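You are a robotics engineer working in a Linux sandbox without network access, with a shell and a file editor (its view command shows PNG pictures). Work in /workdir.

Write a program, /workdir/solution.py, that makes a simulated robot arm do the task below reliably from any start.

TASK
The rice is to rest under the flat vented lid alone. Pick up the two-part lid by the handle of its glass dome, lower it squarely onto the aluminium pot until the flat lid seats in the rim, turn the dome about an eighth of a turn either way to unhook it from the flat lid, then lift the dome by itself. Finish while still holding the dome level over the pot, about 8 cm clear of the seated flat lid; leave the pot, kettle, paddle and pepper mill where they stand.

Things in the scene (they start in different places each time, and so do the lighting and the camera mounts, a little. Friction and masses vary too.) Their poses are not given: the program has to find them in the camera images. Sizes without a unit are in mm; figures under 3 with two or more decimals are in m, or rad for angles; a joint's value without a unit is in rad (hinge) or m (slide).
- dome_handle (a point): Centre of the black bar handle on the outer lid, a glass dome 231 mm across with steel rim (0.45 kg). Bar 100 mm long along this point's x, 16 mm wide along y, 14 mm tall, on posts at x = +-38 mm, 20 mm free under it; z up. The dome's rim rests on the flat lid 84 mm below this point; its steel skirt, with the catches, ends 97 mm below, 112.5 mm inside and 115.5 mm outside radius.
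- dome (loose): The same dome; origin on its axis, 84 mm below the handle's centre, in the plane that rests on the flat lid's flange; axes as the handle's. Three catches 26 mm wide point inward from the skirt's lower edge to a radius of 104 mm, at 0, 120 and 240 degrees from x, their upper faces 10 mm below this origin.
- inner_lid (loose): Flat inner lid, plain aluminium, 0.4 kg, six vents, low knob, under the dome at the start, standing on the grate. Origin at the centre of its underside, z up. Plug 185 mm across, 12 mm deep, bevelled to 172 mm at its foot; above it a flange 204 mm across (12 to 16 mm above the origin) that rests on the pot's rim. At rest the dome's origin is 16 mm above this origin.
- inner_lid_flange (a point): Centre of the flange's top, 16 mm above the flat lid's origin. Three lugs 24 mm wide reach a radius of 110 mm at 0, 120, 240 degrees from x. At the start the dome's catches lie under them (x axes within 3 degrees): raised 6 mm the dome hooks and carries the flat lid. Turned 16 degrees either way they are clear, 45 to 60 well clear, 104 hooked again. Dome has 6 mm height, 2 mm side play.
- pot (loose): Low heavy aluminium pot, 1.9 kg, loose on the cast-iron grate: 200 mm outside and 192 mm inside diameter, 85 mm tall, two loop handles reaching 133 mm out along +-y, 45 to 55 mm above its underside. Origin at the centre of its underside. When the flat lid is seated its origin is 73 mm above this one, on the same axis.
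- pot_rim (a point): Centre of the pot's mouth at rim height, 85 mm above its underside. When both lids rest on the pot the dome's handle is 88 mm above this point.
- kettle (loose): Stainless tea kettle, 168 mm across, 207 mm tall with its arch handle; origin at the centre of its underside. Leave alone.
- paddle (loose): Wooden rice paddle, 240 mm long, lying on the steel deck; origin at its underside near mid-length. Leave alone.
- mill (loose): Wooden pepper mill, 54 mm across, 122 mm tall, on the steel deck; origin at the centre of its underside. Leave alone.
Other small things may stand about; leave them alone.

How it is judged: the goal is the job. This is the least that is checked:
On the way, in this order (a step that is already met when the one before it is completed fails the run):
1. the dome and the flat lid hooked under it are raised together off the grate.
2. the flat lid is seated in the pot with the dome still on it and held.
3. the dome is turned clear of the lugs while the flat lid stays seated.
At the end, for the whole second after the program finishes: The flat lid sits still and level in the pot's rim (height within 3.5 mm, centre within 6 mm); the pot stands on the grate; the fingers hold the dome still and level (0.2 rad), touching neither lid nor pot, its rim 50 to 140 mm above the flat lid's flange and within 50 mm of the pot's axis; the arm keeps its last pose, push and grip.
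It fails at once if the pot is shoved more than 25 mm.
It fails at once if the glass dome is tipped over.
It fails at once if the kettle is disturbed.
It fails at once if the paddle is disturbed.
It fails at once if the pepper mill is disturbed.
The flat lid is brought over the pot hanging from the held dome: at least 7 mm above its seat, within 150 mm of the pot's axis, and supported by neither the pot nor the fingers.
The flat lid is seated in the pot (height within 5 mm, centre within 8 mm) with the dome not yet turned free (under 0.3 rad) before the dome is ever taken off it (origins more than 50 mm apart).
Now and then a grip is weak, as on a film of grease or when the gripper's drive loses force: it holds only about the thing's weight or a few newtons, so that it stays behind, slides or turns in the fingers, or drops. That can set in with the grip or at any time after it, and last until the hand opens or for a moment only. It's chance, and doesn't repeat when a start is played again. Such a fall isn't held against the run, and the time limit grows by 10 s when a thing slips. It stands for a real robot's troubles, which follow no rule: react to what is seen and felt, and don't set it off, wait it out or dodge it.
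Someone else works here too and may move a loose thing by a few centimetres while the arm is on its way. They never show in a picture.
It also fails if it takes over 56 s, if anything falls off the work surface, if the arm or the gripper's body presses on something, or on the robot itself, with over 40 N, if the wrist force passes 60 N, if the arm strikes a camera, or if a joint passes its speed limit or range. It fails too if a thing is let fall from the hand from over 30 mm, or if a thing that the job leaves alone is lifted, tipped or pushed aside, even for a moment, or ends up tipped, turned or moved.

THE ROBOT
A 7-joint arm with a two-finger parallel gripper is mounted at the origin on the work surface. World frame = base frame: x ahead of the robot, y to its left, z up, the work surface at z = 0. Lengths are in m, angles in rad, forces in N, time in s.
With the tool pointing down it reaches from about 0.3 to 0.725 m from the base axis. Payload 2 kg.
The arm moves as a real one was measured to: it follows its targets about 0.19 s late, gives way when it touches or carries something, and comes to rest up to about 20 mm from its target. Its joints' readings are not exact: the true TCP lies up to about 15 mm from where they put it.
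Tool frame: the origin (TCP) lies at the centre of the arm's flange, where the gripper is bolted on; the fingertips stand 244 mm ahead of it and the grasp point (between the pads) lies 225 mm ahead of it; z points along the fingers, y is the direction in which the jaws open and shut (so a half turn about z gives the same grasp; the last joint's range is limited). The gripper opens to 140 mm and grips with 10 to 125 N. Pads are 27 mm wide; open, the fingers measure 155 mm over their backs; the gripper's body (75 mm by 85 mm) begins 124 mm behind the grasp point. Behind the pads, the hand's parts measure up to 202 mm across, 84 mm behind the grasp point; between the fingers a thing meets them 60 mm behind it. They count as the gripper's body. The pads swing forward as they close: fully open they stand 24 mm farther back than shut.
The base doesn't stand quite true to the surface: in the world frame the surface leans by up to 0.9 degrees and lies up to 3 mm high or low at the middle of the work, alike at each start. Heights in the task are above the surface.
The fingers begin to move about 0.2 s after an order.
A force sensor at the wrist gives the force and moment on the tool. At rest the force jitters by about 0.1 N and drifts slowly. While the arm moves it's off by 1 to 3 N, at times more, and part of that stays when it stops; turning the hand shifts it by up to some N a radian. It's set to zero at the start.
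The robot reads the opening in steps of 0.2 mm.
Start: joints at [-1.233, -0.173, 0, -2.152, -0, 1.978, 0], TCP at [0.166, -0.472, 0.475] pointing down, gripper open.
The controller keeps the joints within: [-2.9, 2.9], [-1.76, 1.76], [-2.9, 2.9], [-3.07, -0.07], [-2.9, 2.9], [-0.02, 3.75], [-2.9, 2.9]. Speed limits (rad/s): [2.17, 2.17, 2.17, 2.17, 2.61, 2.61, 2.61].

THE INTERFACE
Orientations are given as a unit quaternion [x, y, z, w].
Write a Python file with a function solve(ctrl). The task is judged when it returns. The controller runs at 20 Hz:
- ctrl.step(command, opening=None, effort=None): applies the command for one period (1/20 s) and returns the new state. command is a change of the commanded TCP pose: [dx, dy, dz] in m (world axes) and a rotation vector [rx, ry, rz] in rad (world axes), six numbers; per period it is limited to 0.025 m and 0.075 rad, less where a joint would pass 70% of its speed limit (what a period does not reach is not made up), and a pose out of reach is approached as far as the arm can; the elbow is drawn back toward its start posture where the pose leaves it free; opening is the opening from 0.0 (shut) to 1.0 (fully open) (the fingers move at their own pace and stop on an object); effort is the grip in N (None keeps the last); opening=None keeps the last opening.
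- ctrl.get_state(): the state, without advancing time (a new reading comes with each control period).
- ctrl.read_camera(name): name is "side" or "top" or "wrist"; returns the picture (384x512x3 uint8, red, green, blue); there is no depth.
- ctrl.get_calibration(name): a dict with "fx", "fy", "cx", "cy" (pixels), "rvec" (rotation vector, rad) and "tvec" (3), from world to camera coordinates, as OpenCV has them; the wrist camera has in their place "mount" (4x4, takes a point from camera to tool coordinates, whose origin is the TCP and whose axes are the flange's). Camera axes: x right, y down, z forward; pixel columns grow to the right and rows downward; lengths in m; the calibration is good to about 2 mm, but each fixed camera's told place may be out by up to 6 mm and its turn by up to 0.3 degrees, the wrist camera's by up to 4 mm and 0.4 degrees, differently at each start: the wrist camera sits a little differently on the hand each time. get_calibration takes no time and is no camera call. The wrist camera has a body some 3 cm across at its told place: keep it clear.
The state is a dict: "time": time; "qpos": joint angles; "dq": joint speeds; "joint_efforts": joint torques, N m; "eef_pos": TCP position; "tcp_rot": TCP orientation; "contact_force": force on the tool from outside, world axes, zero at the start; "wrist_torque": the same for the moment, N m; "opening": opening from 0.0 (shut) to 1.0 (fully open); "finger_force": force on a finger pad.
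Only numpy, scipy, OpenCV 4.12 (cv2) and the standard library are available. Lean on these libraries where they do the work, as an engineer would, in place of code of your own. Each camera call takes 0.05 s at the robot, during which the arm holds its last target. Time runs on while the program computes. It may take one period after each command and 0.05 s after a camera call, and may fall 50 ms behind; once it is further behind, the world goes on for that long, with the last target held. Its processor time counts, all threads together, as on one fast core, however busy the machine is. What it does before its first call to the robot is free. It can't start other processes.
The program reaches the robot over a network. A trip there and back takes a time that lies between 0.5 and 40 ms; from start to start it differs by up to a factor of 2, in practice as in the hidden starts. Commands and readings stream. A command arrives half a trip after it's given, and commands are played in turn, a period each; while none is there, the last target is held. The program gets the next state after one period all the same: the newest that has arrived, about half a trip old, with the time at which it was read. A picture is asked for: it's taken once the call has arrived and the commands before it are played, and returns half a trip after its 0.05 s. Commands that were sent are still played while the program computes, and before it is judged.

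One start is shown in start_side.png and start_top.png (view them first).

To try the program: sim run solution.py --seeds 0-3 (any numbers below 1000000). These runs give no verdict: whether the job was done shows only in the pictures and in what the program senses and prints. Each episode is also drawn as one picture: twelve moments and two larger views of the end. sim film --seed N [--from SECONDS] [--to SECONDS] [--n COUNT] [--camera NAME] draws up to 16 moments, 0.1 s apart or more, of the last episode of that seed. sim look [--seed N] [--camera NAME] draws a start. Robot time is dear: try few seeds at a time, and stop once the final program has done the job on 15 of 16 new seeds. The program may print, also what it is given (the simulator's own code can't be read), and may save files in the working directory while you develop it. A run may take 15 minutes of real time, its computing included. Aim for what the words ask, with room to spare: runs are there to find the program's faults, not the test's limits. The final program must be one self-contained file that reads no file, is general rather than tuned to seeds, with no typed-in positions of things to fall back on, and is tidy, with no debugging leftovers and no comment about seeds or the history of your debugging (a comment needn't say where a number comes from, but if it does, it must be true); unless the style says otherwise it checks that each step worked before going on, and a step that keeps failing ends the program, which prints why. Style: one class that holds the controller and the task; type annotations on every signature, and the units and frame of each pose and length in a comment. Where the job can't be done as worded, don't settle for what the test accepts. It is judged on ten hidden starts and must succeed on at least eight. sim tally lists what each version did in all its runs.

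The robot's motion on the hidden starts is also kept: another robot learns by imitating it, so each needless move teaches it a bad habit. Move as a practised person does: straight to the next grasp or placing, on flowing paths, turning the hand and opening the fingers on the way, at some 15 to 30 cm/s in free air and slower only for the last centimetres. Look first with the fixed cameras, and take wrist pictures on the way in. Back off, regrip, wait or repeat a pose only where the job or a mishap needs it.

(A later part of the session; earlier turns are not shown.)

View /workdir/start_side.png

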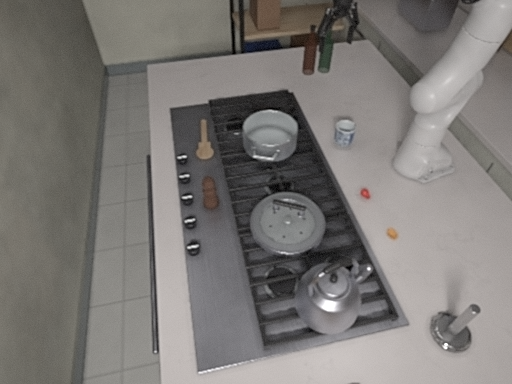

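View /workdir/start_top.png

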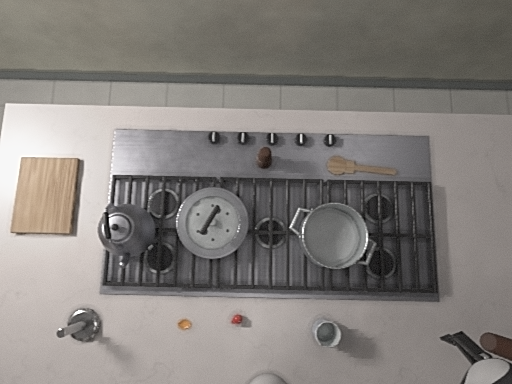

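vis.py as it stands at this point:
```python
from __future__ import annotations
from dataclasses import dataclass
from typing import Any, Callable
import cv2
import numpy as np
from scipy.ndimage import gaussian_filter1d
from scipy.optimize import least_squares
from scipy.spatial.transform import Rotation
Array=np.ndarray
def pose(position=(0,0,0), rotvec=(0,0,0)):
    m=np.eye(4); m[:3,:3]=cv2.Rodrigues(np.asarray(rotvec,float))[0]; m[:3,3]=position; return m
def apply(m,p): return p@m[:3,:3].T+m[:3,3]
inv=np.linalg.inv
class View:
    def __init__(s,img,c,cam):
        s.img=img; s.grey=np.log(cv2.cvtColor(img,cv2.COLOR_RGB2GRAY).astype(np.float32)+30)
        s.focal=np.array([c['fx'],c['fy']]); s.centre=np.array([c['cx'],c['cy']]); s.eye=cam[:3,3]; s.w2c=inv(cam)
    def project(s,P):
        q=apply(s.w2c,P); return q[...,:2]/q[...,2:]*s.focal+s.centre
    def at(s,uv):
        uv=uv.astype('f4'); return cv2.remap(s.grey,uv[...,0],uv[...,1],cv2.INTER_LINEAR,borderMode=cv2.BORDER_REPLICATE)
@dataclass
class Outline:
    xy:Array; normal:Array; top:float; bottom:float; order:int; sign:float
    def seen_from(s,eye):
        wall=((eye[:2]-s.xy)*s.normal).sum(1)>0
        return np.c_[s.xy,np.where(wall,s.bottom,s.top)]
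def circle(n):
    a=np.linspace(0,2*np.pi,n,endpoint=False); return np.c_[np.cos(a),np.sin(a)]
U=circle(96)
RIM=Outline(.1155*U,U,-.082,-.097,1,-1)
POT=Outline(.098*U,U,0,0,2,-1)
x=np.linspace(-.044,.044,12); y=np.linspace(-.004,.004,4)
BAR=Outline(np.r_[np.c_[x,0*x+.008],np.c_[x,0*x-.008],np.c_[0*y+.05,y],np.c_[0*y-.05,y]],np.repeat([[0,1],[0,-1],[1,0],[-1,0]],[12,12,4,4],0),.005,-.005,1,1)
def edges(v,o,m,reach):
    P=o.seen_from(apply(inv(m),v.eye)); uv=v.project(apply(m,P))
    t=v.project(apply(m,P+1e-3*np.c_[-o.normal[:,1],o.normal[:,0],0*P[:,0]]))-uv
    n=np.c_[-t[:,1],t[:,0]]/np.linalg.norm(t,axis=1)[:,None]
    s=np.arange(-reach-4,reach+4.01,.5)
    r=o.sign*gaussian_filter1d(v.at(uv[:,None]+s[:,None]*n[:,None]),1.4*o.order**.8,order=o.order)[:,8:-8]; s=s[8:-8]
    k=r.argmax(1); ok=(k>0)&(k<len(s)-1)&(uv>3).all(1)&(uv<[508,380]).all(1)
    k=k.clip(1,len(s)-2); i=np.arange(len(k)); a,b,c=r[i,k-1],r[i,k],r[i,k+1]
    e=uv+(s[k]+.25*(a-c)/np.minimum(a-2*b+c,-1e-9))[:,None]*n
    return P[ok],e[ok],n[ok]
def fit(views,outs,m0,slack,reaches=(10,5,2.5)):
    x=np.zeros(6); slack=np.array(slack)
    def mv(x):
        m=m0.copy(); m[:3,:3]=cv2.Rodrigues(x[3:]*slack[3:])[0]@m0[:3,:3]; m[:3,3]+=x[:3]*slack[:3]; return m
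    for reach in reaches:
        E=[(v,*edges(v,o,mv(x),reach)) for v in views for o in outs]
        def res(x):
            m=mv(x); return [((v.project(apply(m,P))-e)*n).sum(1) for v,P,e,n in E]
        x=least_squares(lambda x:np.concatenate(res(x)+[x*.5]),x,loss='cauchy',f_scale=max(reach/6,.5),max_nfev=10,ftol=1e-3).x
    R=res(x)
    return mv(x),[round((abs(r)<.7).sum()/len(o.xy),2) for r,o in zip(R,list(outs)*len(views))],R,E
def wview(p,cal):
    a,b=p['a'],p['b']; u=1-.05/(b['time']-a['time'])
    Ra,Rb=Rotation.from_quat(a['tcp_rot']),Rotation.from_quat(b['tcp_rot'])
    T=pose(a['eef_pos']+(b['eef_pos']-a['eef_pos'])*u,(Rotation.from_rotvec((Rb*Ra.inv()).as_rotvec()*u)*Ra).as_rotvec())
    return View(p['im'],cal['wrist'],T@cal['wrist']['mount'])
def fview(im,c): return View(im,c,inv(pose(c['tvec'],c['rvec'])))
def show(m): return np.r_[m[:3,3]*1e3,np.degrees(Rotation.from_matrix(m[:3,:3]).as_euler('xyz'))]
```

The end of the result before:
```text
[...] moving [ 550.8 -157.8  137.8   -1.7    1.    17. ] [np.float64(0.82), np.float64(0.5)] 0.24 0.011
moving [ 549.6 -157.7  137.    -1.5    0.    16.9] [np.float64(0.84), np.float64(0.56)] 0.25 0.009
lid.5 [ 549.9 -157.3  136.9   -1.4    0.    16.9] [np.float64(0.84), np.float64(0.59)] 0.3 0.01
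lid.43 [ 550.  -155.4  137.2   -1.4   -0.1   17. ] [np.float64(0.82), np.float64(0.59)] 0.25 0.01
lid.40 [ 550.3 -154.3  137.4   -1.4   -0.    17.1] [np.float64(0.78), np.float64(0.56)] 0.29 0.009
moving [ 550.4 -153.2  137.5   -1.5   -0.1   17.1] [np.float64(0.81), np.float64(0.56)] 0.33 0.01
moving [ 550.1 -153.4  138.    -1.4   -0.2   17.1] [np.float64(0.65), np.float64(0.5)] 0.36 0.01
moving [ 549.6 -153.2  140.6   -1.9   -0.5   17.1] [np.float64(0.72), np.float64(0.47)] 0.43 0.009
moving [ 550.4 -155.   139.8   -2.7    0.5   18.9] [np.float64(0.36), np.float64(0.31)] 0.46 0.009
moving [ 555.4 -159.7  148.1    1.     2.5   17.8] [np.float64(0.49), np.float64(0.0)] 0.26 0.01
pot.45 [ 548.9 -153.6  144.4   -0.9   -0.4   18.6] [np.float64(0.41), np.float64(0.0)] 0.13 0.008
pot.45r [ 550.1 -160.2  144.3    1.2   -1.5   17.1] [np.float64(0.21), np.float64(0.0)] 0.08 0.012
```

```bash
cd /workdir; cat > t3.py <<'E'
from vis import *
import pickle,time
np.set_printoptions(precision=1,suppress=True)
d=pickle.load(open('data/e0.pkl','rb'))
RIM.top=-.080
out=[]
for i in (4,7,11,14):
    p=d['pics'][i]; v=wview(p,d['cal'])
    m,q,R,E=fit([v],[RIM,BAR],pose([.551,-.157,.14],[0,0,.3]),[.02,.02,.02,.05,.05,.2])
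    c=v.project(apply(m,np.array([0,0,-.08]))); x0,y0=(c-120).astype(int); x0=min(max(x0,0),272)
    im=cv2.resize(p['im'][y0:y0+240,x0:x0+240,::-1],None,fx=4,fy=4,interpolation=cv2.INTER_CUBIC)
    for _,P,e,n in E:
        for a,b in zip(v.project(apply(m,P)),e):
            cv2.circle(im,tuple(((a-[x0,y0]+.5)*4).astype(int)),2,(0,255,0),-1);cv2.circle(im,tuple(((b-[x0,y0]+.5)*4).astype(int)),2,(0,0,255),-1)
    out.append(im)
cv2.imwrite('m.png',np.vstack([np.hstack(out[:2]),np.hstack(out[2:])]))
E
python3 t3.py
```

View /workdir/m.png

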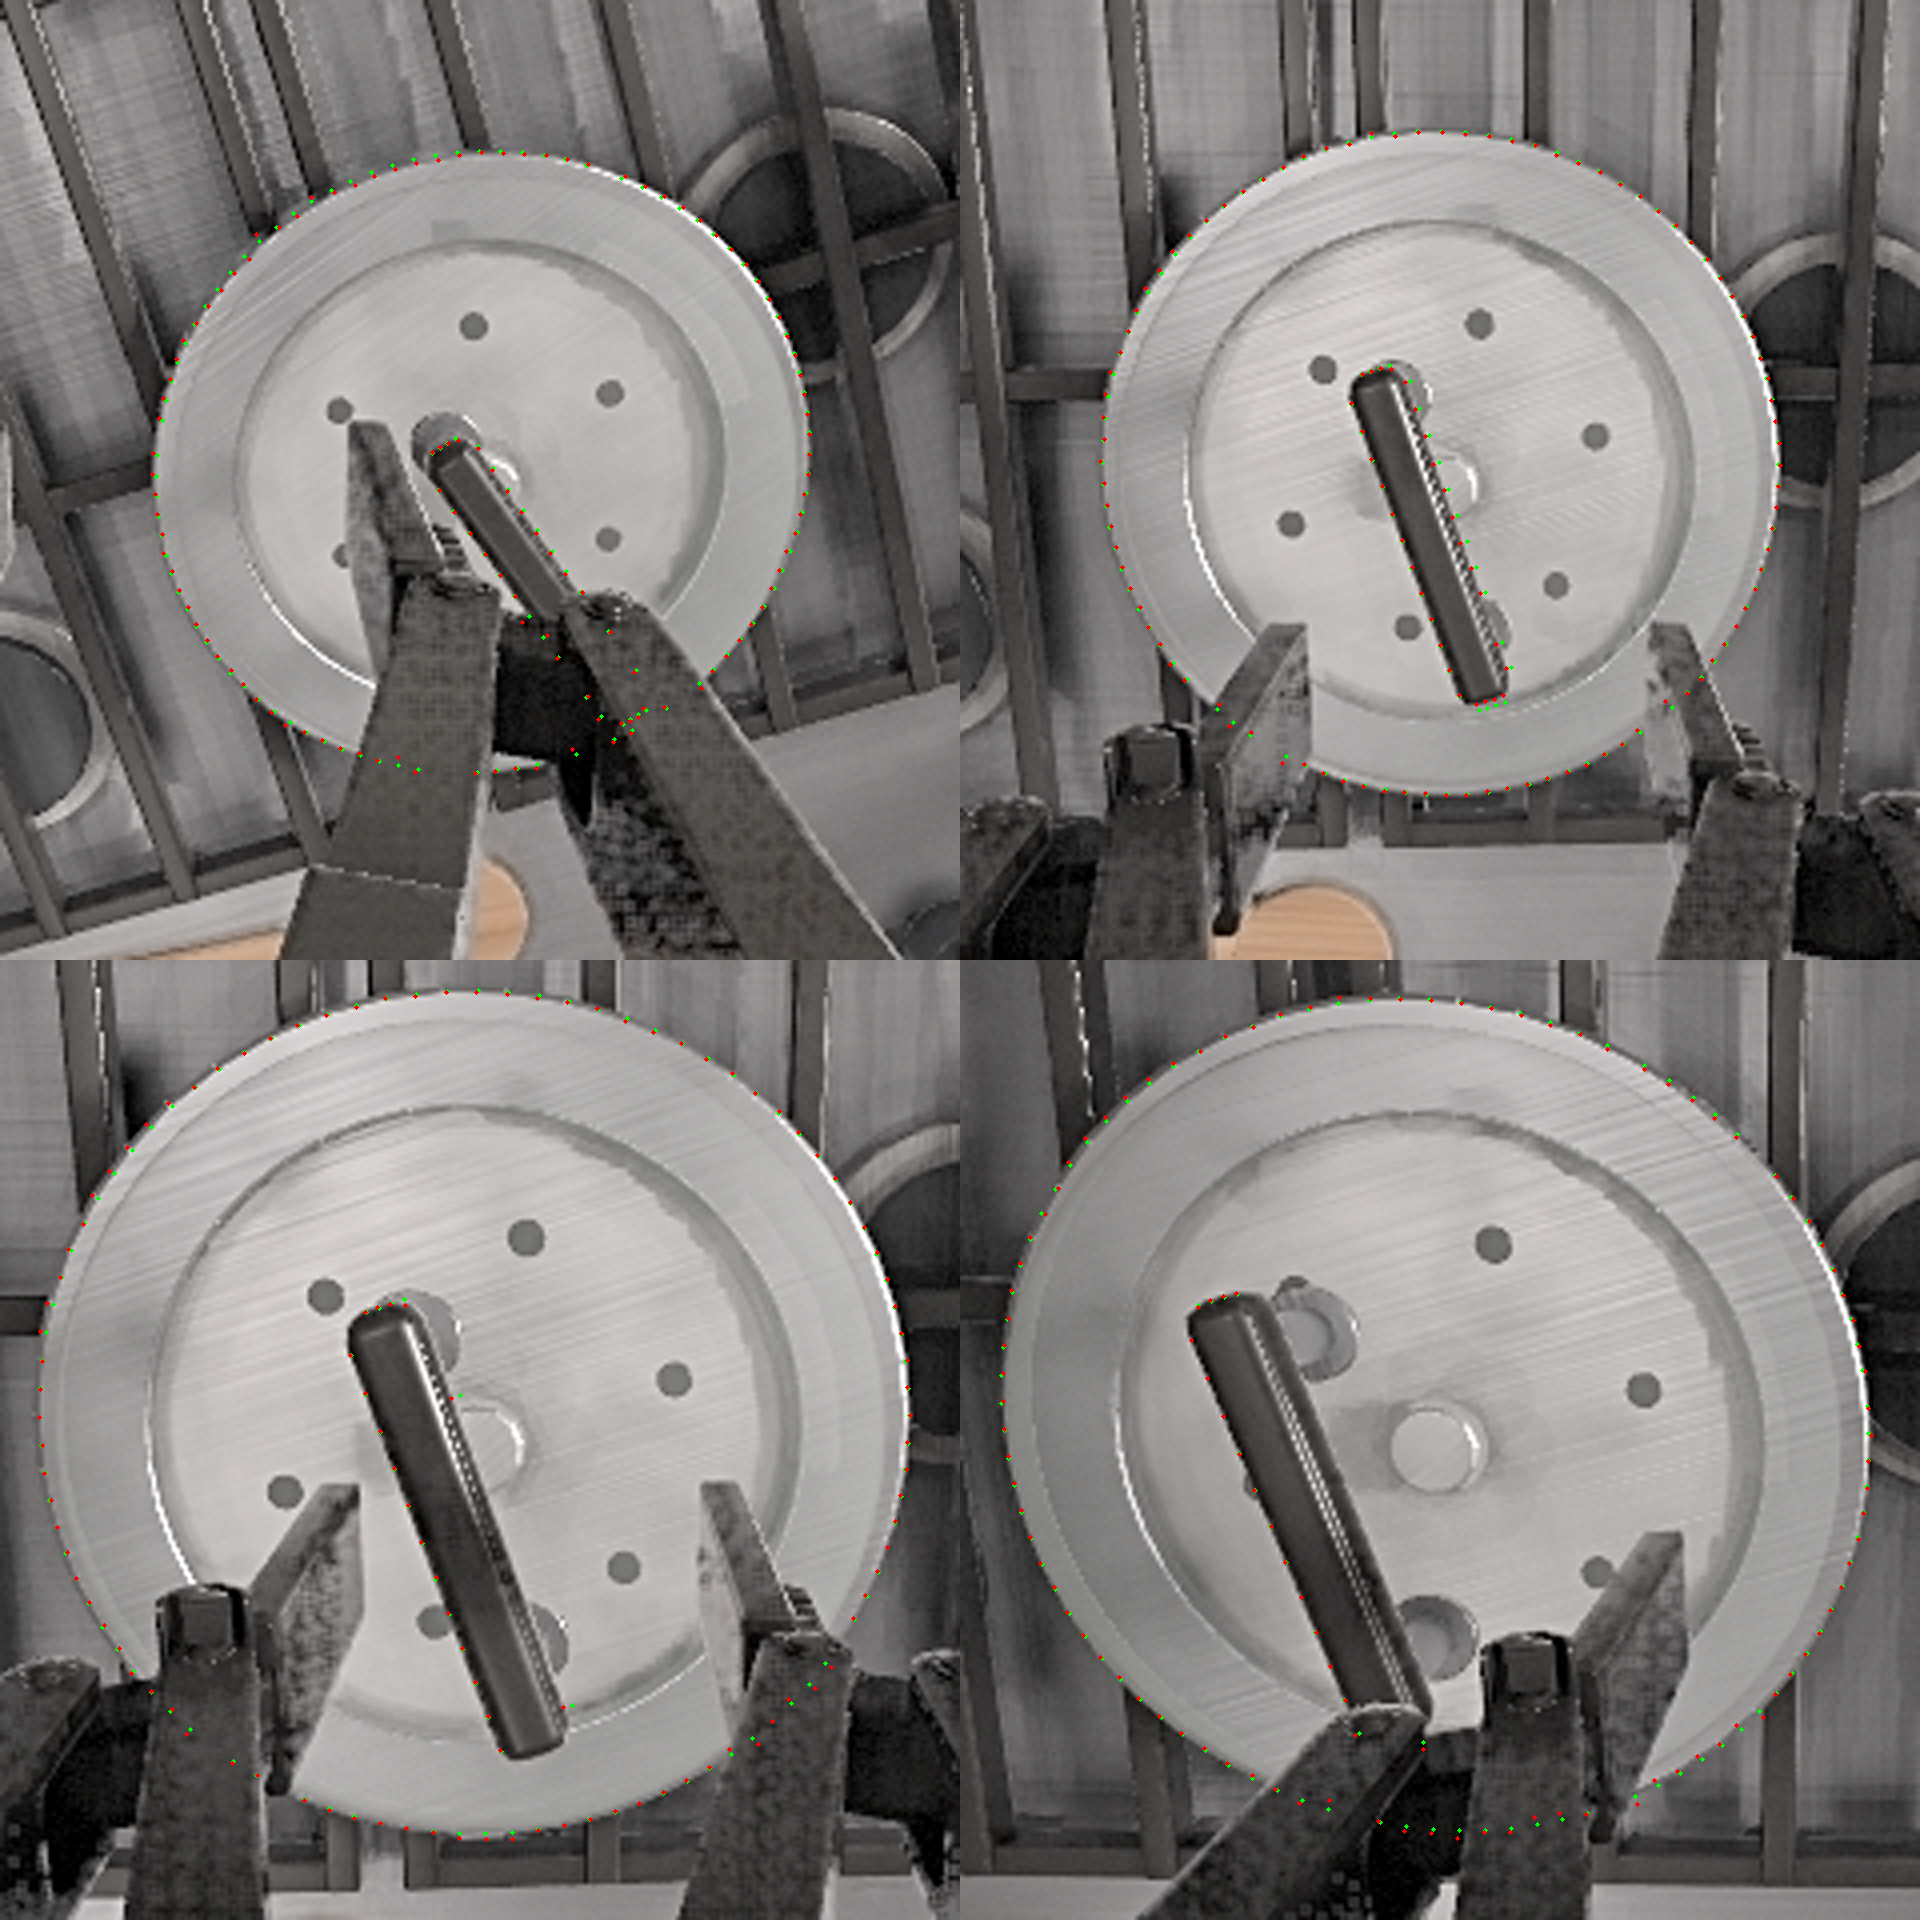

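```bash
cd /workdir; sed -i 's/s.grey=np.log(cv2.cvtColor(img,cv2.COLOR_RGB2GRAY).astype(np.float32)+30)/s.grey=cv2.cvtColor(img,cv2.COLOR_RGB2GRAY).astype(np.float32)/' vis.py; cat > t4.py <<'E'
from vis import *
import pickle,time
np.set_printoptions(precision=1,suppress=True,linewidth=200)
d=pickle.load(open('data/e0.pkl','rb'))
V=[wview(d['pics'][i],d['cal']) for i in (3,4,5,6,7,8,11,12,13,14)]
def bar(w,l,h):
    x=np.linspace(-.042,.042,12); y=np.linspace(-.003,.003,4)
    return Outline(np.r_[np.c_[x,0*x+w],np.c_[x,0*x-w],np.c_[0*y+l,y],np.c_[0*y-l,y]],BAR.normal,h,-h,1,1)
res=[]
for top in (-.084,-.08,-.076,-.072,-.068):
 for dz in (0,.007,.014):
  for w,l,h in ((.008,.05,.003),(.0075,.0495,.003),(.007,.049,.004),(.0075,.0495,.0045)):
    RIM.top=top;RIM.bottom=top-dz; B=bar(w,l,h); Q=[];M=[]
    for v in V:
        m,q,R,E=fit([v],[RIM,B],pose([.551,-.157,.221+top],[0,0,.3]),[.02,.02,.02,.05,.05,.2],(10,5,3,3)); M.append(show(m))
        Q.append([np.exp(-.5*(r/.4)**2).sum()/n for r,n in zip(R,(96,32))])
    res.append((np.mean(Q),top,dz,w,l,h,np.mean(Q,0)*100,np.mean(M,0),np.std(M,0)))
for r in sorted(res,key=lambda r:-r[0])[:12]: print(*r[1:])
E
python3 t4.py
```

```text
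-0.08 0 0.0075 0.0495 0.003 [61.6 75.1] [ 549.2 -156.5  141.2   -1.4   -0.3   17.1] [0.6 2.6 1.3 0.2 0.4 0.3]
-0.08 0.007 0.0075 0.0495 0.003 [60.3 74.6] [ 549.5 -156.4  140.8   -1.4   -0.4   17.1] [0.3 2.5 1.9 0.2 0.3 0.4]
-0.08 0.014 0.0075 0.0495 0.003 [59.4 74.4] [ 550.2 -156.3  141.5   -1.5    0.1   17. ] [1.6 2.2 1.2 0.2 1.1 0.3]
-0.076 0 0.0075 0.0495 0.003 [62.8 71. ] [ 550.2 -156.9  138.    -1.1    0.2   17. ] [1.1 2.3 1.2 0.3 0.6 0.3]
-0.076 0.007 0.0075 0.0495 0.003 [61.8 72. ] [ 550.5 -156.8  137.6   -1.1    0.2   17. ] [0.6 2.2 1.6 0.2 0.5 0.4]
-0.076 0.014 0.0075 0.0495 0.003 [60.6 71.7] [ 550.8 -156.7  137.2   -1.1    0.1   17. ] [0.9 2.  2.4 0.2 0.5 0.4]
-0.072 0 0.0075 0.0495 0.003 [58.3 70. ] [ 550.4 -157.6  135.    -0.6    0.4   16.9] [1.5 2.1 2.4 0.3 0.9 0.3]
-0.072 0.014 0.0075 0.0495 0.003 [57.  71.3] [ 551.  -157.4  134.2   -0.6    0.2   16.9] [1.  1.8 1.8 0.4 0.8 0.3]
-0.08 0 0.007 0.049 0.004 [61.4 66.8] [ 549.  -156.6  141.3   -1.4   -0.4   17.2] [0.6 2.6 1.3 0.2 0.4 0.4]
-0.072 0.007 0.0075 0.0495 0.003 [56.8 70.9] [ 550.5 -157.6  135.1   -0.5    0.2   16.9] [1.6 2.1 2.9 0.7 0.9 0.3]
-0.08 0.007 0.007 0.049 0.004 [60.  66.4] [ 549.4 -156.5  141.6   -1.4   -0.2   17.2] [0.4 2.5 1.6 0.3 0.7 0.4]
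-0.08 0.014 0.007 0.049 0.004 [59.5 66.7] [ 550.  -156.3  141.6   -1.4    0.1   17.1] [1.7 2.2 1.2 0.3 1.2 0.2]
```

```bash
cd /workdir; cat > t5.py <<'E'
from vis import *
import pickle,time
np.set_printoptions(precision=1,suppress=True,linewidth=200)
d=pickle.load(open('data/e0.pkl','rb'))
RIM.top=-.078;RIM.bottom=-.085
w,l,h=.0075,.0495,.003
x=np.linspace(-.042,.042,12); y=np.linspace(-.003,.003,4)
B=Outline(np.r_[np.c_[x,0*x+w],np.c_[x,0*x-w],np.c_[0*y+l,y],np.c_[0*y-l,y]],BAR.normal,h,-h,1,1)
D=[]
for i in (3,4,5,6,7,8,11,12,13,14):
    v=wview(d['pics'][i],d['cal'])
    m,q,R,E=fit([v],[RIM,B],pose([.551,-.157,.141],[0,0,.3]),[.02,.02,.02,.05,.05,.2],(10,5,3,3))
    g=v.grey.astype('u1'); bh=cv2.morphologyEx(g,cv2.MORPH_BLACKHAT,cv2.getStructuringElement(2,(13,13)))
    n,L,S,C=cv2.connectedComponentsWithStats((bh>40).astype('u1'))
    c=v.project(apply(m,np.array([0,0,-.09])))
    C=[C[j] for j in range(n) if 20<S[j,4]<90 and abs(S[j,2]-S[j,3])<2 and S[j,4]>.7*S[j,2]*S[j,3] and 30<np.linalg.norm(C[j]-c)<60]
    D+=[(v,m,c) for c in C]; print(i,len(C))
def res(x):
    a=x[2]+np.arange(6)*np.pi/3; P=np.c_[x[0]*np.cos(a)+x[3],x[0]*np.sin(a)+x[4],0*a+x[1]]; o=[]
    for v,m,c in D:
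        e=v.project(apply(m,P))-c; o+=list(e[np.linalg.norm(e,axis=1).argmin()])
    return o
for a in (0,.5):
    o=least_squares(res,[.055,-.095,a,0,0],loss='cauchy',x_scale=.01); print(o.x*1e3,np.std(o.fun))
E
python3 t5.py
```

```text
3 5
4 3
5 5
6 6
7 5
8 5
11 6
12 5
13 4
14 2
[ 49.9 -65.6 104.5 -13.7   6. ] 12.007928093478476
[ 55.7 -87.5 484.2  -0.1  -0.8] 0.3296829281507361
```

```bash
cd /workdir; cat > solution.py <<'E'
"""Seat the two-part lid on the pot, unhook the glass dome and lift it off alone.

Lengths are in m, angles in rad, forces in N, times in s. A pose is a 4x4 matrix that takes
points from the named frame to the world (robot base) frame, unless its comment says otherwise.
  hand: origin at the grasp point, x along the tool's x, z from the fingertips to the flange
  dome: origin at the centre of the bar handle, x along the bar, z up (the hand's, in a true grip)
  pot:  origin at the centre of the rim, z up
"""
from __future__ import annotations

from collections import deque, namedtuple
from typing import Any, Callable, Sequence

import cv2
import numpy as np
from numpy.linalg import inv, norm
from scipy.ndimage import gaussian_filter1d
from scipy.optimize import least_squares
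from scipy.signal.windows import tukey

Array = np.ndarray

# A grey picture; focal and centre in pixels; eye (m, world); to_camera: world -> camera pose.
View = namedtuple("View", "grey focal centre eye to_camera")
# The outline of an upright prism in its thing's frame (m): points xy with outward normals, the
# heights of its top and bottom edges, and how it shows: the order and sign of the outward
# derivative of brightness that peaks on it.
Outline = namedtuple("Outline", "xy normal top bottom order sign")

# The robot.
PERIOD = 0.05                 # s
EXPOSURE = 0.05               # s from the taking of a picture to the state read after it
LAG_TICKS = 4                 # periods by which the arm trails its target
HAND_IN_TOOL = np.array([[1.0, 0, 0, 0], [0, -1, 0, 0], [0, 0, -1, 0.225], [0, 0, 0, 1]])  # m
STROKE = 0.140                # m between the pads, fully open
OPEN = 0.42                   # share of the stroke with which the bar is approached
GRIP = 80.0                   # N
FAST, SLOW, CREEP = 0.28, 0.10, 0.03  # m/s: in free air, near things, into contact
TURN_RATE = 0.8               # rad/s
BUMP = 18.0                   # N of unexpected force that stops a move

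# The things, in m.
BAR_WIDTH = 0.016
RIM_RADIUS = 0.1155           # of the dome
RIM_Z = -0.078                # of the dome's widest edge, dome frame
VENT_RADIUS = 0.0557          # of the circle of six vents, which lie 30 degrees off the lugs
VENT_Z = -0.0875              # dome frame, with the dome resting on the flat lid
PLAY = 0.006                  # the dome rises this far before it hooks the flat lid
BAR_OVER_FOOT = 0.100         # handle above the flat lid's underside, at rest
BAR_OVER_POT = 0.088          # handle above the pot's rim, both lids seated
POT_RADIUS = 0.098            # to the middle of the rim
POT_HEIGHT = 0.085

# The task.
HOVER = 0.055                 # m of the hand above the bar, at which the fingertips clear it
CLEARANCE = 0.025             # m under the carried lid, above the pot's rim
RISE = 0.088                  # m of the dome's rim above the flange at the end
UNHOOK = np.radians(48)       # turn of the dome on the flat lid
SEAT_FORCE = 7.0              # N borne by the pot: well over the flat lid's weight alone
TRIES = 4                     # at any one step


def pose(position: Sequence[float] = (0, 0, 0), rotvec: Sequence[float] = (0, 0, 0)) -> Array:
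    """The pose with a position (m) and a rotation vector (rad) in its parent frame."""
    matrix = np.eye(4)
    matrix[:3, :3] = cv2.Rodrigues(np.asarray(rotvec, float))[0]
    matrix[:3, 3] = position
    return matrix


def moved(start: Array, change: Sequence[float]) -> Array:
    """A pose shifted by change[:3] (m) and turned on the spot by change[3:] (rad), world axes."""
    end = pose(start[:3, 3] + change[:3], change[3:])
    end[:3, :3] = end[:3, :3] @ start[:3, :3]
    return end


def between(start: Array, end: Array) -> Array:
    """The change (m and rad, world axes) with which moved() takes start to end."""
    turn = Rotation.from_matrix(end[:3, :3] @ start[:3, :3].T).as_rotvec()
    return np.r_[end[:3, 3] - start[:3, 3], turn]


def raised(start: Array, height: float) -> Array:
    """A pose shifted by height (m) along the world's z."""
    return pose((0, 0, height)) @ start


def apply(frame: Array, points: Array) -> Array:
    """Points (m) given in a frame, in that frame's parent."""
    return points @ frame[:3, :3].T + frame[:3, 3]


def yaw(frame: Array) -> float:
    """The heading (rad) of a frame's x axis about its parent's z."""
    return float(np.arctan2(frame[1, 0], frame[0, 0]))


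def tilt(frame: Array) -> float:
    """The angle (rad) between a frame's z axis and its parent's."""
    return float(np.arccos(np.clip(frame[2, 2], -1, 1)))


def wrapped(angle: float, period: float) -> float:
    """The angle (rad) nearest zero that differs from the given one by whole periods."""
    return (angle + period / 2) % period - period / 2


def circle(count: int) -> Array:
    """Evenly spread unit vectors in a plane."""
    angles = np.linspace(0, 2 * np.pi, count, endpoint=False)
    return np.c_[np.cos(angles), np.sin(angles)]


def bar_outline() -> Outline:
    """The straight parts of the handle's outline (m, dome frame); its edges are rounded."""
    side = np.c_[np.linspace(-0.042, 0.042, 12), np.full(12, 0.0075)]
    end = np.c_[np.full(4, 0.0495), np.linspace(-0.003, 0.003, 4)]
    normal = np.repeat([[0, 1], [1, 0]], [12, 4], axis=0)
    return Outline(np.r_[side, end, -side, -end], np.r_[normal, -normal], 0.003, -0.003, 1, 1)


DOME_RIM = Outline(RIM_RADIUS * circle(96), circle(96), RIM_Z, RIM_Z - 0.007, 1, -1)
DOME_BAR = bar_outline()
POT_RIM = Outline(POT_RADIUS * circle(96), circle(96), 0.0, 0.0, 2, -1)


def project(view: View, points: Array) -> Array:
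    """The pixels at which points (m, world) show."""
    local = apply(view.to_camera, points)
    return local[..., :2] / local[..., 2:] * view.focal + view.centre


def brightness(view: View, pixels: Array) -> Array:
    """The grey values at a two-dimensional array of pixels."""
    return cv2.remap(view.grey, pixels.astype(np.float32), None, cv2.INTER_LINEAR,
                     borderMode=cv2.BORDER_REPLICATE)


def unhidden(view: View, points: Array, dome: Array | None) -> Array:
    """Which points (m, world) are not behind the dome, if its pose is given."""
    if dome is None:
        return np.ones(points.shape[:-1], bool)
    eye = apply(inv(dome), view.eye)
    rays = apply(inv(dome), points) - eye
    hits = eye[:2] + rays[..., :2] * (RIM_Z - eye[2]) / rays[..., 2:]
    return norm(hits, axis=-1) > RIM_RADIUS + 0.006


def find_ring(view: View, guess: Array, outline: Outline, span: float,
              cover: Array | None = None) -> tuple[float, Array]:
    """Slide a pose up to span (m) in its xy plane to where its round outline best rings a bright
    disc. Returns the score (0 to 1) and the pose. cover: the pose of a dome that is in the way."""
    cell = 0.004  # m
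    radius = norm(outline.xy[0])
    half = int(radius / cell) + 3
    reach = half + int(span / cell)
    axis = np.arange(-reach, reach + 1) * cell
    x, y = np.meshgrid(axis, axis)
    points = apply(guess, np.dstack([x, y, np.full_like(x, outline.top)]))
    plan = np.log(brightness(view, project(view, points)) + 10)
    slope = np.dstack(np.gradient(plan)[::-1])
    slope *= (unhidden(view, points, cover) / (norm(slope, axis=2) + 0.03))[..., None]
    core = slice(reach - half, reach + half + 1)
    offset = np.dstack([x, y])[core, core]
    distance = norm(offset, axis=2, keepdims=True) + 1e-9
    weight = np.exp(-((distance - radius) / cell) ** 2)
    ring = (-offset / distance * weight / weight.sum()).astype(np.float32)
    _, score, _, (column, row) = cv2.minMaxLoc(cv2.matchTemplate(slope, ring, cv2.TM_CCORR))
    return score, guess @ pose((axis[column + half], axis[row + half], 0))


def find_bar(view: View, dome: Array) -> Array:
    """Turn a dome pose about its z, by at most a quarter turn, onto the dark bar."""
    angles = np.radians(np.arange(-90, 90, 3))
    along = np.c_[np.cos(angles), np.sin(angles), 0 * angles][:, None]
    line = along * np.linspace(-0.045, 0.045, 19)[:, None]
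    across = np.cross([0, 0, 1], along)
    left, middle, right = (brightness(view, project(view, apply(dome, line + across * side)))
                           for side in (0.016, 0, -0.016))
    contrast = (np.minimum(left, right) - middle).clip(0).mean(axis=1)
    return dome @ pose(rotvec=(0, 0, angles[contrast.argmax()]))


def find_edges(view: View, outline: Outline, guess: Array, reach: float,
               cover: Array | None) -> tuple[Array, Array, Array]:
    """Look for an outline within reach (pixels) of where a pose puts it. Returns the outline's
    points that were found (m, thing's frame), their pixels, and its normals in the picture."""
    eye = apply(inv(guess), view.eye)
    wall_shows = ((eye[:2] - outline.xy) * outline.normal).sum(axis=1) > 0
    points = np.c_[outline.xy, np.where(wall_shows, outline.bottom, outline.top)]
    pixels = project(view, apply(guess, points))
    ahead = np.cross([0, 0, 0.001], np.c_[outline.normal, np.zeros(len(points))])
    tangents = project(view, apply(guess, points + ahead)) - pixels
    normals = tangents[:, ::-1] * [-1, 1] / norm(tangents, axis=1, keepdims=True)
    steps = np.arange(-reach - 4, reach + 4.1, 0.5)
    profiles = brightness(view, pixels[:, None] + steps[:, None] * normals[:, None])
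    response = outline.sign * gaussian_filter1d(profiles, 0.3 + 1.1 * outline.order,
                                                order=outline.order)
    best = response[:, 8:-8].argmax(axis=1) + 8
    before, peak, after = (response[np.arange(len(best)), best + k] for k in (-1, 0, 1))
    shift = steps[best] + 0.25 * (before - after) / np.minimum(before - 2 * peak + after, -1e-9)
    inside = ((pixels > 3) & (pixels < np.array(view.grey.shape[::-1]) - 4)).all(axis=1)
    found = (inside & (peak > np.maximum(before, after)) & (peak > 0.5)
             & unhidden(view, apply(guess, points), cover))
    return points[found], (pixels + shift[:, None] * normals)[found], normals[found]


def fit(view: View, outlines: Sequence[Outline], guess: Array, slack: Sequence[float],
        cover: Array | None = None) -> tuple[Array, list[float]]:
    """Fit a pose to a thing's outlines. slack: how far off the guess may be (m and rad, world
    axes). Returns the pose and the share of each outline that lies on an edge in the picture."""
    def misses(change: Array) -> list[Array]:
        trial = moved(guess, change * slack)
        return [((project(view, apply(trial, points)) - pixels) * normals).sum(axis=1)
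                for points, pixels, normals in edges]

    change = np.zeros(6)
    for reach in (8, 4, 2.5):  # pixels
        edges = [find_edges(view, o, moved(guess, change * slack), reach, cover) for o in outlines]
        change = least_squares(lambda c: np.concatenate(misses(c) + [0.5 * c]), change,
                               loss="cauchy", f_scale=max(reach / 6, 0.5), max_nfev=10,
                               ftol=1e-3).x
    shares = [np.sum(abs(m) < 0.7) / len(o.xy) for m, o in zip(misses(change), outlines)]
    return moved(guess, change * slack), shares


def find_vents(view: View, flat: Array) -> tuple[float, float]:
    """Look for the flat lid's vents; flat is the pose that a dome resting on it would have.
    Returns their contrast (grey levels) and the lugs' angle from that pose's x (rad, modulo 60
    degrees)."""
    shifts = np.array([(x, y) for x in (-0.003, 0, 0.003) for y in (-0.003, 0, 0.003)])
    spot = np.r_[0.002 * circle(4), 0.008 * circle(8)]  # m: in a vent, then around it
    xy = (shifts[:, None, None] + VENT_RADIUS * circle(180)[:, None] + spot).reshape(-1, 12, 2)
    points = apply(flat, np.dstack([xy, np.full(xy.shape[:2], VENT_Z)]))
    grey = brightness(view, project(view, points))
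    dots = (np.sort(grey[:, 4:])[:, 2] - grey[:, :4].mean(axis=1)).clip(0)
    score = np.sort(dots.reshape(len(shifts), 6, 30), axis=1)[:, -3:].mean(axis=1).max(axis=0)
    return float(score.max()), np.radians(2 * score.argmax() - 30)


class LidTask:
    """Holds the controller and carries out the task."""

    def __init__(self, ctrl: Any) -> None:
        self.ctrl = ctrl
        self.state = ctrl.get_state()
        self.goal = self.hand()             # hand pose at which the moves under way will end
        self.plan = np.zeros((0, 6))        # each coming period's offset from goal (m, rad, world)
        self.trail = deque([self.goal] * (LAG_TICKS + 1), LAG_TICKS + 1)  # hand poses asked for
        self.trim = np.zeros(6)             # makes up for the arm's sag (m, rad, world)
        self.sent = self.goal @ inv(HAND_IN_TOOL)   # tool pose last commanded
        self.opening = OPEN
        self.touching = False               # the hand or its load rests on something
        self.forces = deque([self.state["contact_force"]], 4)   # N, world
        self.free_force = np.zeros(3)       # N, world: what the empty hand reads
        self.dome = np.eye(4)               # dome pose, as last seen
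        self.pot = np.eye(4)                # pot pose, as last seen
        self.in_hand = np.eye(4)            # dome pose in the hand frame
        self.lugs: float | None = None      # rad, world: a lug's heading, once the lid is seated

    # Sensing

    def hand(self) -> Array:
        """The hand pose according to the joints."""
        rotvec = Rotation.from_quat(self.state["tcp_rot"]).as_rotvec()
        return pose(self.state["eef_pos"], rotvec) @ HAND_IN_TOOL

    def force(self) -> Array:
        """The force on the hand (N, world), averaged over the last periods."""
        return np.mean(self.forces, axis=0)

    def holding(self) -> bool:
        """Whether the pads stand a bar's width apart."""
        return abs(self.state["opening"] * STROKE - BAR_WIDTH) < 0.005

    def look(self, camera: str) -> tuple[View, Array]:
        """Take a picture. Returns it and the hand pose at the moment it was taken."""
        self.state = self.ctrl.get_state()
        start, before = self.state["time"], self.hand()
        image = self.ctrl.read_camera(camera)
        self.state = self.ctrl.get_state()
        share = 1 - EXPOSURE / max(self.state["time"] - start, EXPOSURE)
        hand = moved(before, share * between(before, self.hand()))
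        told = self.ctrl.get_calibration(camera)
        place = (hand @ inv(HAND_IN_TOOL) @ told["mount"] if camera == "wrist"
                 else inv(pose(told["tvec"], told["rvec"])))
        grey = cv2.cvtColor(image, cv2.COLOR_RGB2GRAY).astype(np.float32)
        return View(grey, np.array([told["fx"], told["fy"]]), np.array([told["cx"], told["cy"]]),
                    place[:3, 3], inv(place)), hand

    def survey(self) -> None:
        """Find the dome and the pot from above, trying heights for the grate they stand on."""
        for _ in range(TRIES):
            view, _ = self.look("top")
            grates = [pose((0.5, 0, z)) for z in (0.01, 0.035, 0.06)]  # mid-reach
            _, dome = max((find_ring(view, raised(g, BAR_OVER_FOOT), DOME_RIM, 0.35)
                           for g in grates), key=lambda found: found[0])
            slack = (0.01, 0.01, 0.01, 0.005, 0.005, 0.2)
            self.dome, shares = fit(view, (DOME_RIM, DOME_BAR), find_bar(view, dome), slack)
            grate = pose((0.5, 0, self.dome[2, 3] - BAR_OVER_FOOT))
            score, self.pot = find_ring(view, raised(grate, POT_HEIGHT), POT_RIM, 0.35, self.dome)
            self.note("survey", self.dome, shares, self.pot, score)
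            if shares[0] > 0.5 and score > 0.3:
                return
        raise RuntimeError("the top camera does not show both the lid and the pot")

    def see_dome(self) -> bool:
        """Update the pose of the loose dome with the wrist camera; False if it is not seen."""
        view, _ = self.look("wrist")
        _, guess = find_ring(view, self.dome, DOME_RIM, 0.07)
        for _ in range(2):
            dome, shares = fit(view, (DOME_RIM, DOME_BAR), guess, (0.01, 0.01, 0.02, 0.03, 0.03, 0.2))
            self.note("dome", dome, shares)
            if shares[0] > 0.4 and shares[1] > 0.3:
                self.dome = dome
                return True
            guess = find_bar(view, dome)
        return False

    def see_load(self) -> tuple[View, Array | None]:
        """Update how the dome sits in the hand. Returns the wrist picture and the dome's pose in
        it, or None if the dome is not in the hand."""
        view, hand = self.look("wrist")
        dome, shares = fit(view, (DOME_RIM, DOME_BAR), hand @ self.in_hand,
                           (0.005, 0.005, 0.01, 0.03, 0.03, 0.01))
        self.note("in hand", inv(hand) @ dome, shares, find_vents(view, dome), find_vents(view, raised(dome, -PLAY)))
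        if shares[0] < 0.35:
            return view, None
        self.dome, self.in_hand = dome, inv(hand) @ dome
        return view, dome

    def see_pot(self, view: View, dome: Array) -> bool:
        """Update the pot's pose from a wrist picture, past the held dome; False if not seen."""
        _, guess = find_ring(view, self.pot, POT_RIM, 0.07, dome)
        pot, (share,) = fit(view, (POT_RIM,), guess, (0.01, 0.01, 0.005, 0.005, 0.005, 1e-6), dome)
        self.note("pot", pot, share)
        if share > 0.25:
            self.pot = pose(pot[:3, 3])
        return share > 0.25

    def note(self, *what: Any) -> None:
        with np.printoptions(precision=1, suppress=True):
            print(f"{self.state['time']:.2f}", *[np.r_[w[:3, 3] * 1e3, np.degrees(Rotation.from_matrix(w[:3, :3]).as_euler('xyz'))] if getattr(w, 'shape', 0) == (4, 4) else w if isinstance(w, str) else np.round(w, 3).tolist() for w in what])

    # Moving

    def head_for(self, goal: Array, speed: float, ramp: float = 0.5) -> None:
        """Add a smooth stroke to the moves under way so that they end at a hand pose. It reaches
        at most speed (m/s), and takes ramp (s) to speed up and as long to slow down."""
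        change = between(goal, self.goal)
        cruise = max(norm(change[:3]) / speed, norm(change[3:]) / TURN_RATE)
        count = int(np.ceil((cruise + ramp) / PERIOD))
        rates = tukey(count + 2, min(1.0, 2 * ramp / (cruise + ramp)))[1:-1]
        plan = np.zeros((max(count, len(self.plan)), 6))
        plan[:count] = np.outer(1 - np.cumsum(rates) / rates.sum(), change)
        plan[:len(self.plan)] += self.plan
        self.goal, self.plan = goal, plan

    def halt(self) -> None:
        """Drop the moves under way."""
        self.goal, self.plan = self.trail[-1], self.plan[:0]

    def to_go(self, axes: slice = slice(0, 3)) -> float:
        """How far (m) the moves under way still have to go along the given world axes."""
        return float(norm(self.plan[0, axes])) if len(self.plan) else 0.0

    def tick(self) -> None:
        """Play one period of the moves under way."""
        self.trail.append(moved(self.goal, self.plan[0]) if len(self.plan) else self.goal)
        self.plan = self.plan[1:]
        if not self.touching:
            # The lag is not exact, so the error is only trusted as the arm slows down.
            pace = between(self.trail[0], self.trail[-1]) / (LAG_TICKS * PERIOD)
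            gain = 0.12 / (1 + (norm(pace[:3]) / 0.06) ** 2 + (norm(pace[3:]) / 0.2) ** 2)
            limit = np.repeat([0.03, 0.06], 3)  # m, rad
            self.trim = (self.trim + gain * between(self.hand(), self.trail[0])).clip(-limit, limit)
        command = between(self.sent, moved(self.trail[-1], self.trim) @ inv(HAND_IN_TOOL))
        command /= max(1.0, norm(command[:3]) / 0.024, norm(command[3:]) / 0.07)
        self.sent = moved(self.sent, command)
        self.state = self.ctrl.step(command, opening=self.opening, effort=GRIP)
        self.forces.append(self.state["contact_force"])

    def play(self, done: Callable[[], bool], patience: float = 0.0) -> bool:
        """Play the moves under way until done(), or until patience (s) after their end.
        Stops and returns False if the hand bumps into something or loses the bar."""
        for _ in range(len(self.plan) + round(patience / PERIOD)):
            if done():
                break
            self.tick()
            lost = self.opening == 0 and not self.holding()
            if lost or norm(self.state["contact_force"] - self.free_force) > BUMP:
                self.halt()
                print("The bar is out of the grip." if lost else "The hand met something.")
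                return False
        return True

    def arrive(self, tolerance: float) -> bool:
        """Play the moves under way until the hand is within tolerance (m) of their end."""
        return self.play(lambda: self.to_go() < 0.001
                         and norm(between(self.hand(), self.goal)[:3]) < tolerance, 1.0)

    def carry_to(self, position: Array, heading: float, speed: float, ramp: float = 0.5) -> None:
        """Head for the hand pose that holds the dome level at a position (m, world) and heading."""
        self.head_for(pose(position, (0, 0, heading)) @ inv(self.in_hand), speed, ramp)

    # The steps

    def grasp(self) -> bool:
        """Reach for the bar, looking at it on the way in, and close the fingers on it."""
        def above(height: float) -> Array:
            return self.dome @ pose((0, 0, height))

        level = slice(0, 2)
        self.head_for(raised(above(HOVER), max(0, self.goal[2, 3] - above(HOVER)[2, 3])), FAST, 0.6)
        if not self.play(lambda: self.to_go(level) < 0.10):
            return False
        self.see_dome()
        self.head_for(above(HOVER), SLOW * 2, 0.4)
        if not (self.play(lambda: self.to_go() < 0.012) and self.see_dome()):
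            return False
        self.head_for(above(HOVER), SLOW, 0.25)
        self.head_for(above(0), SLOW, 0.35)
        if not (self.play(lambda: self.to_go() < 0.008) and self.see_dome()):
            return False
        self.head_for(above(0), SLOW, 0.2)
        if not self.arrive(0.004):
            return False
        self.free_force = self.force()
        self.opening = 0.0
        for _ in range(30):
            self.touching = self.state["opening"] * STROKE < 2 * BAR_WIDTH
            before = self.state["opening"]
            self.tick()
            if self.touching and abs(before - self.state["opening"]) < 0.002:
                break
        self.in_hand = np.eye(4)
        self.note("closed", self.state["opening"] * STROKE, self.state["finger_force"], self.hand())
        return self.holding()

    def carry(self) -> bool:
        """Lift both lids and bring them over the pot, looking at the pot on the way."""
        def over_pot() -> Array:
            return self.pot[:3, 3] + (0, 0, BAR_OVER_FOOT + PLAY + CLEARANCE)

        heading = yaw(self.dome)
        self.pot[2, 3] = self.dome[2, 3] - BAR_OVER_FOOT + POT_HEIGHT
        self.carry_to(np.r_[self.dome[:2, 3], over_pot()[2]], heading, 2 * SLOW, 0.5)
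        if not self.play(lambda: self.to_go() < 0.045):
            return False
        self.touching = False
        self.carry_to(over_pot(), heading, FAST, 0.6)
        for distance in (0.17, 0.06):
            if not self.play(lambda: self.to_go() < distance):
                return False
            view, dome = self.see_load()
            if dome is None:
                return False
            self.see_pot(view, dome)
            self.carry_to(over_pot(), heading, SLOW, 0.3)
        return True

    def seat(self) -> bool:
        """Lower the lids until the pot bears them, and check that they went all the way in."""
        heading = yaw(self.dome)
        seat = self.pot[:3, 3] + (0, 0, BAR_OVER_POT)
        if not self.play(lambda: self.to_go() < 0.01):
            return False
        self.carry_to(seat + (0, 0, 0.022), heading, SLOW, 0.4)
        if not self.arrive(0.004):
            return False
        hanging = self.force()[2]
        self.touching = True
        self.note("hanging", self.force() - self.free_force, self.hand() @ self.in_hand)
        self.carry_to(seat - (0, 0, 0.025), heading, CREEP, 0.15)
        if not self.play(lambda: self.state["contact_force"][2] - hanging > SEAT_FORCE):
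            return False
        self.halt()
        self.play(lambda: False, 0.5)
        view, dome = self.see_load()
        self.note("seated", self.force()[2] - hanging, dome, (dome[:3, 3] - seat) * 1e3)
        self.lugs = yaw(dome)
        return True

    def unhook(self) -> bool:
        """Turn the dome about its own axis until its catches are clear of the lugs."""
        way = 1.0 if self.state["qpos"][6] > 0 else -1.0
        dome = self.goal @ self.in_hand
        self.head_for(moved(dome, np.array([0, 0, 0.004, 0, 0, 0])) @ inv(self.in_hand), SLOW, 0.2)
        self.head_for(moved(dome, np.array([0, 0, 0.004, 0, 0, way * UNHOOK])) @ inv(self.in_hand), SLOW, 0.4)
        if not self.play(lambda: False, 0.2):
            return False
        self.see_load()
        return True

    def lift_dome(self) -> bool:
        """Lift the dome alone and hold it over the pot."""
        self.touching = False
        self.carry_to(self.dome[:3, 3] + (0, 0, RISE), yaw(self.dome), 1.5 * SLOW, 0.5)
        if not self.arrive(0.004):
            return False
        view, dome = self.see_load()
        self.note("end", self.force() - self.free_force, find_vents(view, raised(dome, -RISE)))
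        return True

    def run(self) -> None:
        """Do the task."""
        self.survey()
        print(self.grasp() and self.carry() and self.seat() and self.unhook() and self.lift_dome())


def solve(ctrl: Any) -> None:
    """Entry point."""
    try:
        LidTask(ctrl).run()
    except RuntimeError as reason:
        print(f"Giving up: {reason}.")
E
sed -i 's/^from scipy.signal.windows import tukey/&\nfrom scipy.spatial.transform import Rotation/' solution.py
cat > mkdev.py <<'E'
# builds dev.py = solution.py + a recorder (and optional injected fault)
import sys
fault=sys.argv[1] if len(sys.argv)>1 else 'pass'
src=open('solution.py').read()
src+='''
import pickle,time as _t
class Rec:
    def __init__(s,c): s.c=c; s.log=[]; s.pics=[]; s.task=None; s.n=0; s.k=0
    def get_state(s): return s.c.get_state()
    def get_calibration(s,n): return s.c.get_calibration(n)
    def read_camera(s,n):
        a=s.c.get_state(); im=s.c.read_camera(n); s.pics.append(dict(n=n,im=im,a=a,b=s.c.get_state())); return im
    def step(s,cmd,opening=None,effort=None):
        T=s.task
        FAULT
        st=s.c.step(cmd,opening=opening,effort=effort); s.log.append(dict(st,ref=T.trail[-1],trim=T.trim,op=opening,cmd=cmd)); return st
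def solve(ctrl):
    r=Rec(ctrl); r.task=LidTask(r)
    try: r.task.run()
    except RuntimeError as e: print("Giving up:",e)
    finally:
        name=f'r{_t.time_ns()}.pkl'; print(name)
        pickle.dump(dict(log=r.log,pics=r.pics,cal={n:ctrl.get_calibration(n) for n in ('top','side','wrist')}),open('/workdir/data/'+name,'wb'))
'''.replace('FAULT',fault.replace('\n','\n        '))
open('dev.py','w').write(src)
E
cat > go.sh <<'E'
#!/bin/bash
# usage: go.sh seeds [fault]
cd /workdir; python3 mkdev.py "${2:-pass}"; sim run dev.py --seeds $1 > log.txt; cat log.txt >> alllog.txt; cat log.txt
python3 - <<'P'
import re,os
for blk in re.split(r'(?m)^(?=seed \d+:)',open('log.txt').read()):
    m=re.match(r'seed (\d+):.*?(r\d+\.pkl)',blk,re.S)
    if m: os.rename('data/'+m[2],f'data/run{m[1]}.pkl')
P
E
chmod +x go.sh
cat > offl.py <<'E'
import pickle,time,numpy as np,solution as S
class Fake:
    def __init__(s,d): s.d=d
    def get_state(s): return s.d['s']
    def read_camera(s,n): return s.d[n]
    def get_calibration(s,n): return s.d['c_'+n]
for i in range(12):
    T=S.LidTask(Fake(pickle.load(open(f'data/s{i}.pkl','rb')))); t=time.process_time(); T.survey(); print(round(time.process_time()-t,3),end=' ')
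E
python3 offl.py
```

```text
0.16 survey [ 546.3 -145.3  128.     0.2    0.    17. ] [0.979, 0.719] [532. 164. 113.   0.   0.   0.] 0.275
0.16 survey [ 546.3 -145.3  128.     0.2    0.    17. ] [0.979, 0.719] [532. 164. 113.   0.   0.   0.] 0.275
0.16 survey [ 546.3 -145.3  128.     0.2    0.    17. ] [0.979, 0.719] [532. 164. 113.   0.   0.   0.] 0.275
0.16 survey [ 546.3 -145.3  128.     0.2    0.    17. ] [0.979, 0.719] [532. 164. 113.   0.   0.   0.] 0.275
Traceback (most recent call last):
  File "/workdir/offl.py", line 8, in <module>
    T=S.LidTask(Fake(pickle.load(open(f'data/s{i}.pkl','rb')))); t=time.process_time(); T.survey(); print(round(time.process_time()-t,3),end=' ')
                                                                                        ~~~~~~~~^^
  File "/workdir/solution.py", line 307, in survey
    raise RuntimeError("the top camera does not show both the lid and the pot")
RuntimeError: the top camera does not show both the lid and the pot
```

```bash
cd /workdir; python3 - <<'E'
s=open('solution.py').read()
s=s.replace("""    radius = norm(outline.xy[0])
""","""    radius = norm(outline.xy[0]) + 0.003 * (outline.order - 1)  # a bright line's outer edge
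""")
s=s.replace("""            score, self.pot = find_ring(view, raised(grate, POT_HEIGHT), POT_RIM, 0.35, self.dome)
            self.note("survey", self.dome, shares, self.pot, score)
            if shares[0] > 0.5 and score > 0.3:
""","""            sc, pot = find_ring(view, raised(grate, POT_HEIGHT), POT_RIM, 0.35, self.dome)
            self.pot, (share,) = fit(view, (POT_RIM,), pot, (0.01, 0.01, 0.01, 0, 0, 0))
            self.note("survey", self.dome, shares, self.pot, sc, share)
            if min(shares[0], share) > 0.5:
""")
open('solution.py','w').write(s)
E
python3 offl.py
```

```text
0.16 survey [ 546.3 -145.3  128.     0.2    0.    17. ] [0.979, 0.719] [530.1 162.1 107.5   0.    0.    0. ] 0.595 0.99
0.051 0.15 survey [505.9 214.3 126.    0.2  -0.1  -7.5] [0.979, 0.938] [ 487.5 -173.8  106.4    0.     0.     0. ] 0.552 0.917
0.047 0.14 survey [ 524.4 -158.9  136.     0.    -0.1  -30.6] [0.979, 0.938] [492.1 162.3 112.7   0.    0.    0. ] 0.606 1.0
0.047 0.17 survey [470.2 153.2 130.9   0.3   0.3 -23.3] [0.99, 0.875] [ 471.7 -183.9  110.6    0.     0.     0. ] 0.629 0.948
0.046 0.17 survey [ 519.  -181.1  120.2   -0.     0.   -22.9] [0.969, 0.844] [555.  181.1  98.6   0.    0.    0. ] 0.66 0.979
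0.047 0.17 survey [540.3 194.7 127.3   1.4   0.4 -34.4] [0.948, 0.562] [ 465.4 -183.5  106.4    0.     0.     0. ] 0.606 0.99
0.049 0.15 survey [ 558.1 -166.5  130.    -0.     0.1  -14.3] [1.0, 0.938] [512.5 165.2 106.8   0.    0.    0. ] 0.6 0.979
0.049 0.14 survey [525.2 198.1 127.4   3.   -0.2  19.7] [0.979, 0.688] [ 492.6 -150.1  106.1    0.     0.     0. ] 0.686 0.969
0.05 0.17 survey [ 546.2 -187.7  131.9   -0.1    0.1  -10.3] [0.979, 0.906] [492.3 206.7 107.2   0.    0.    0. ] 0.617 0.958
0.048 0.16 survey [554.7 162.2 132.4   0.4  -0.2  25.8] [1.0, 0.969] [ 539.9 -144.1  107.3    0.     0.     0. ] 0.615 0.906
0.048 0.16 survey [ 512.6 -199.7  121.1    0.4    0.1   24.3] [0.99, 0.875] [557.7 158.4 101.8   0.    0.    0. ] 0.57 0.99
0.05 0.15 survey [ 469.7 -145.3  131.3   -0.     0.2  -23.5] [1.0, 0.812] [467.9 175.9 109.3   0.    0.    0. ] 0.599 0.979
0.046
```

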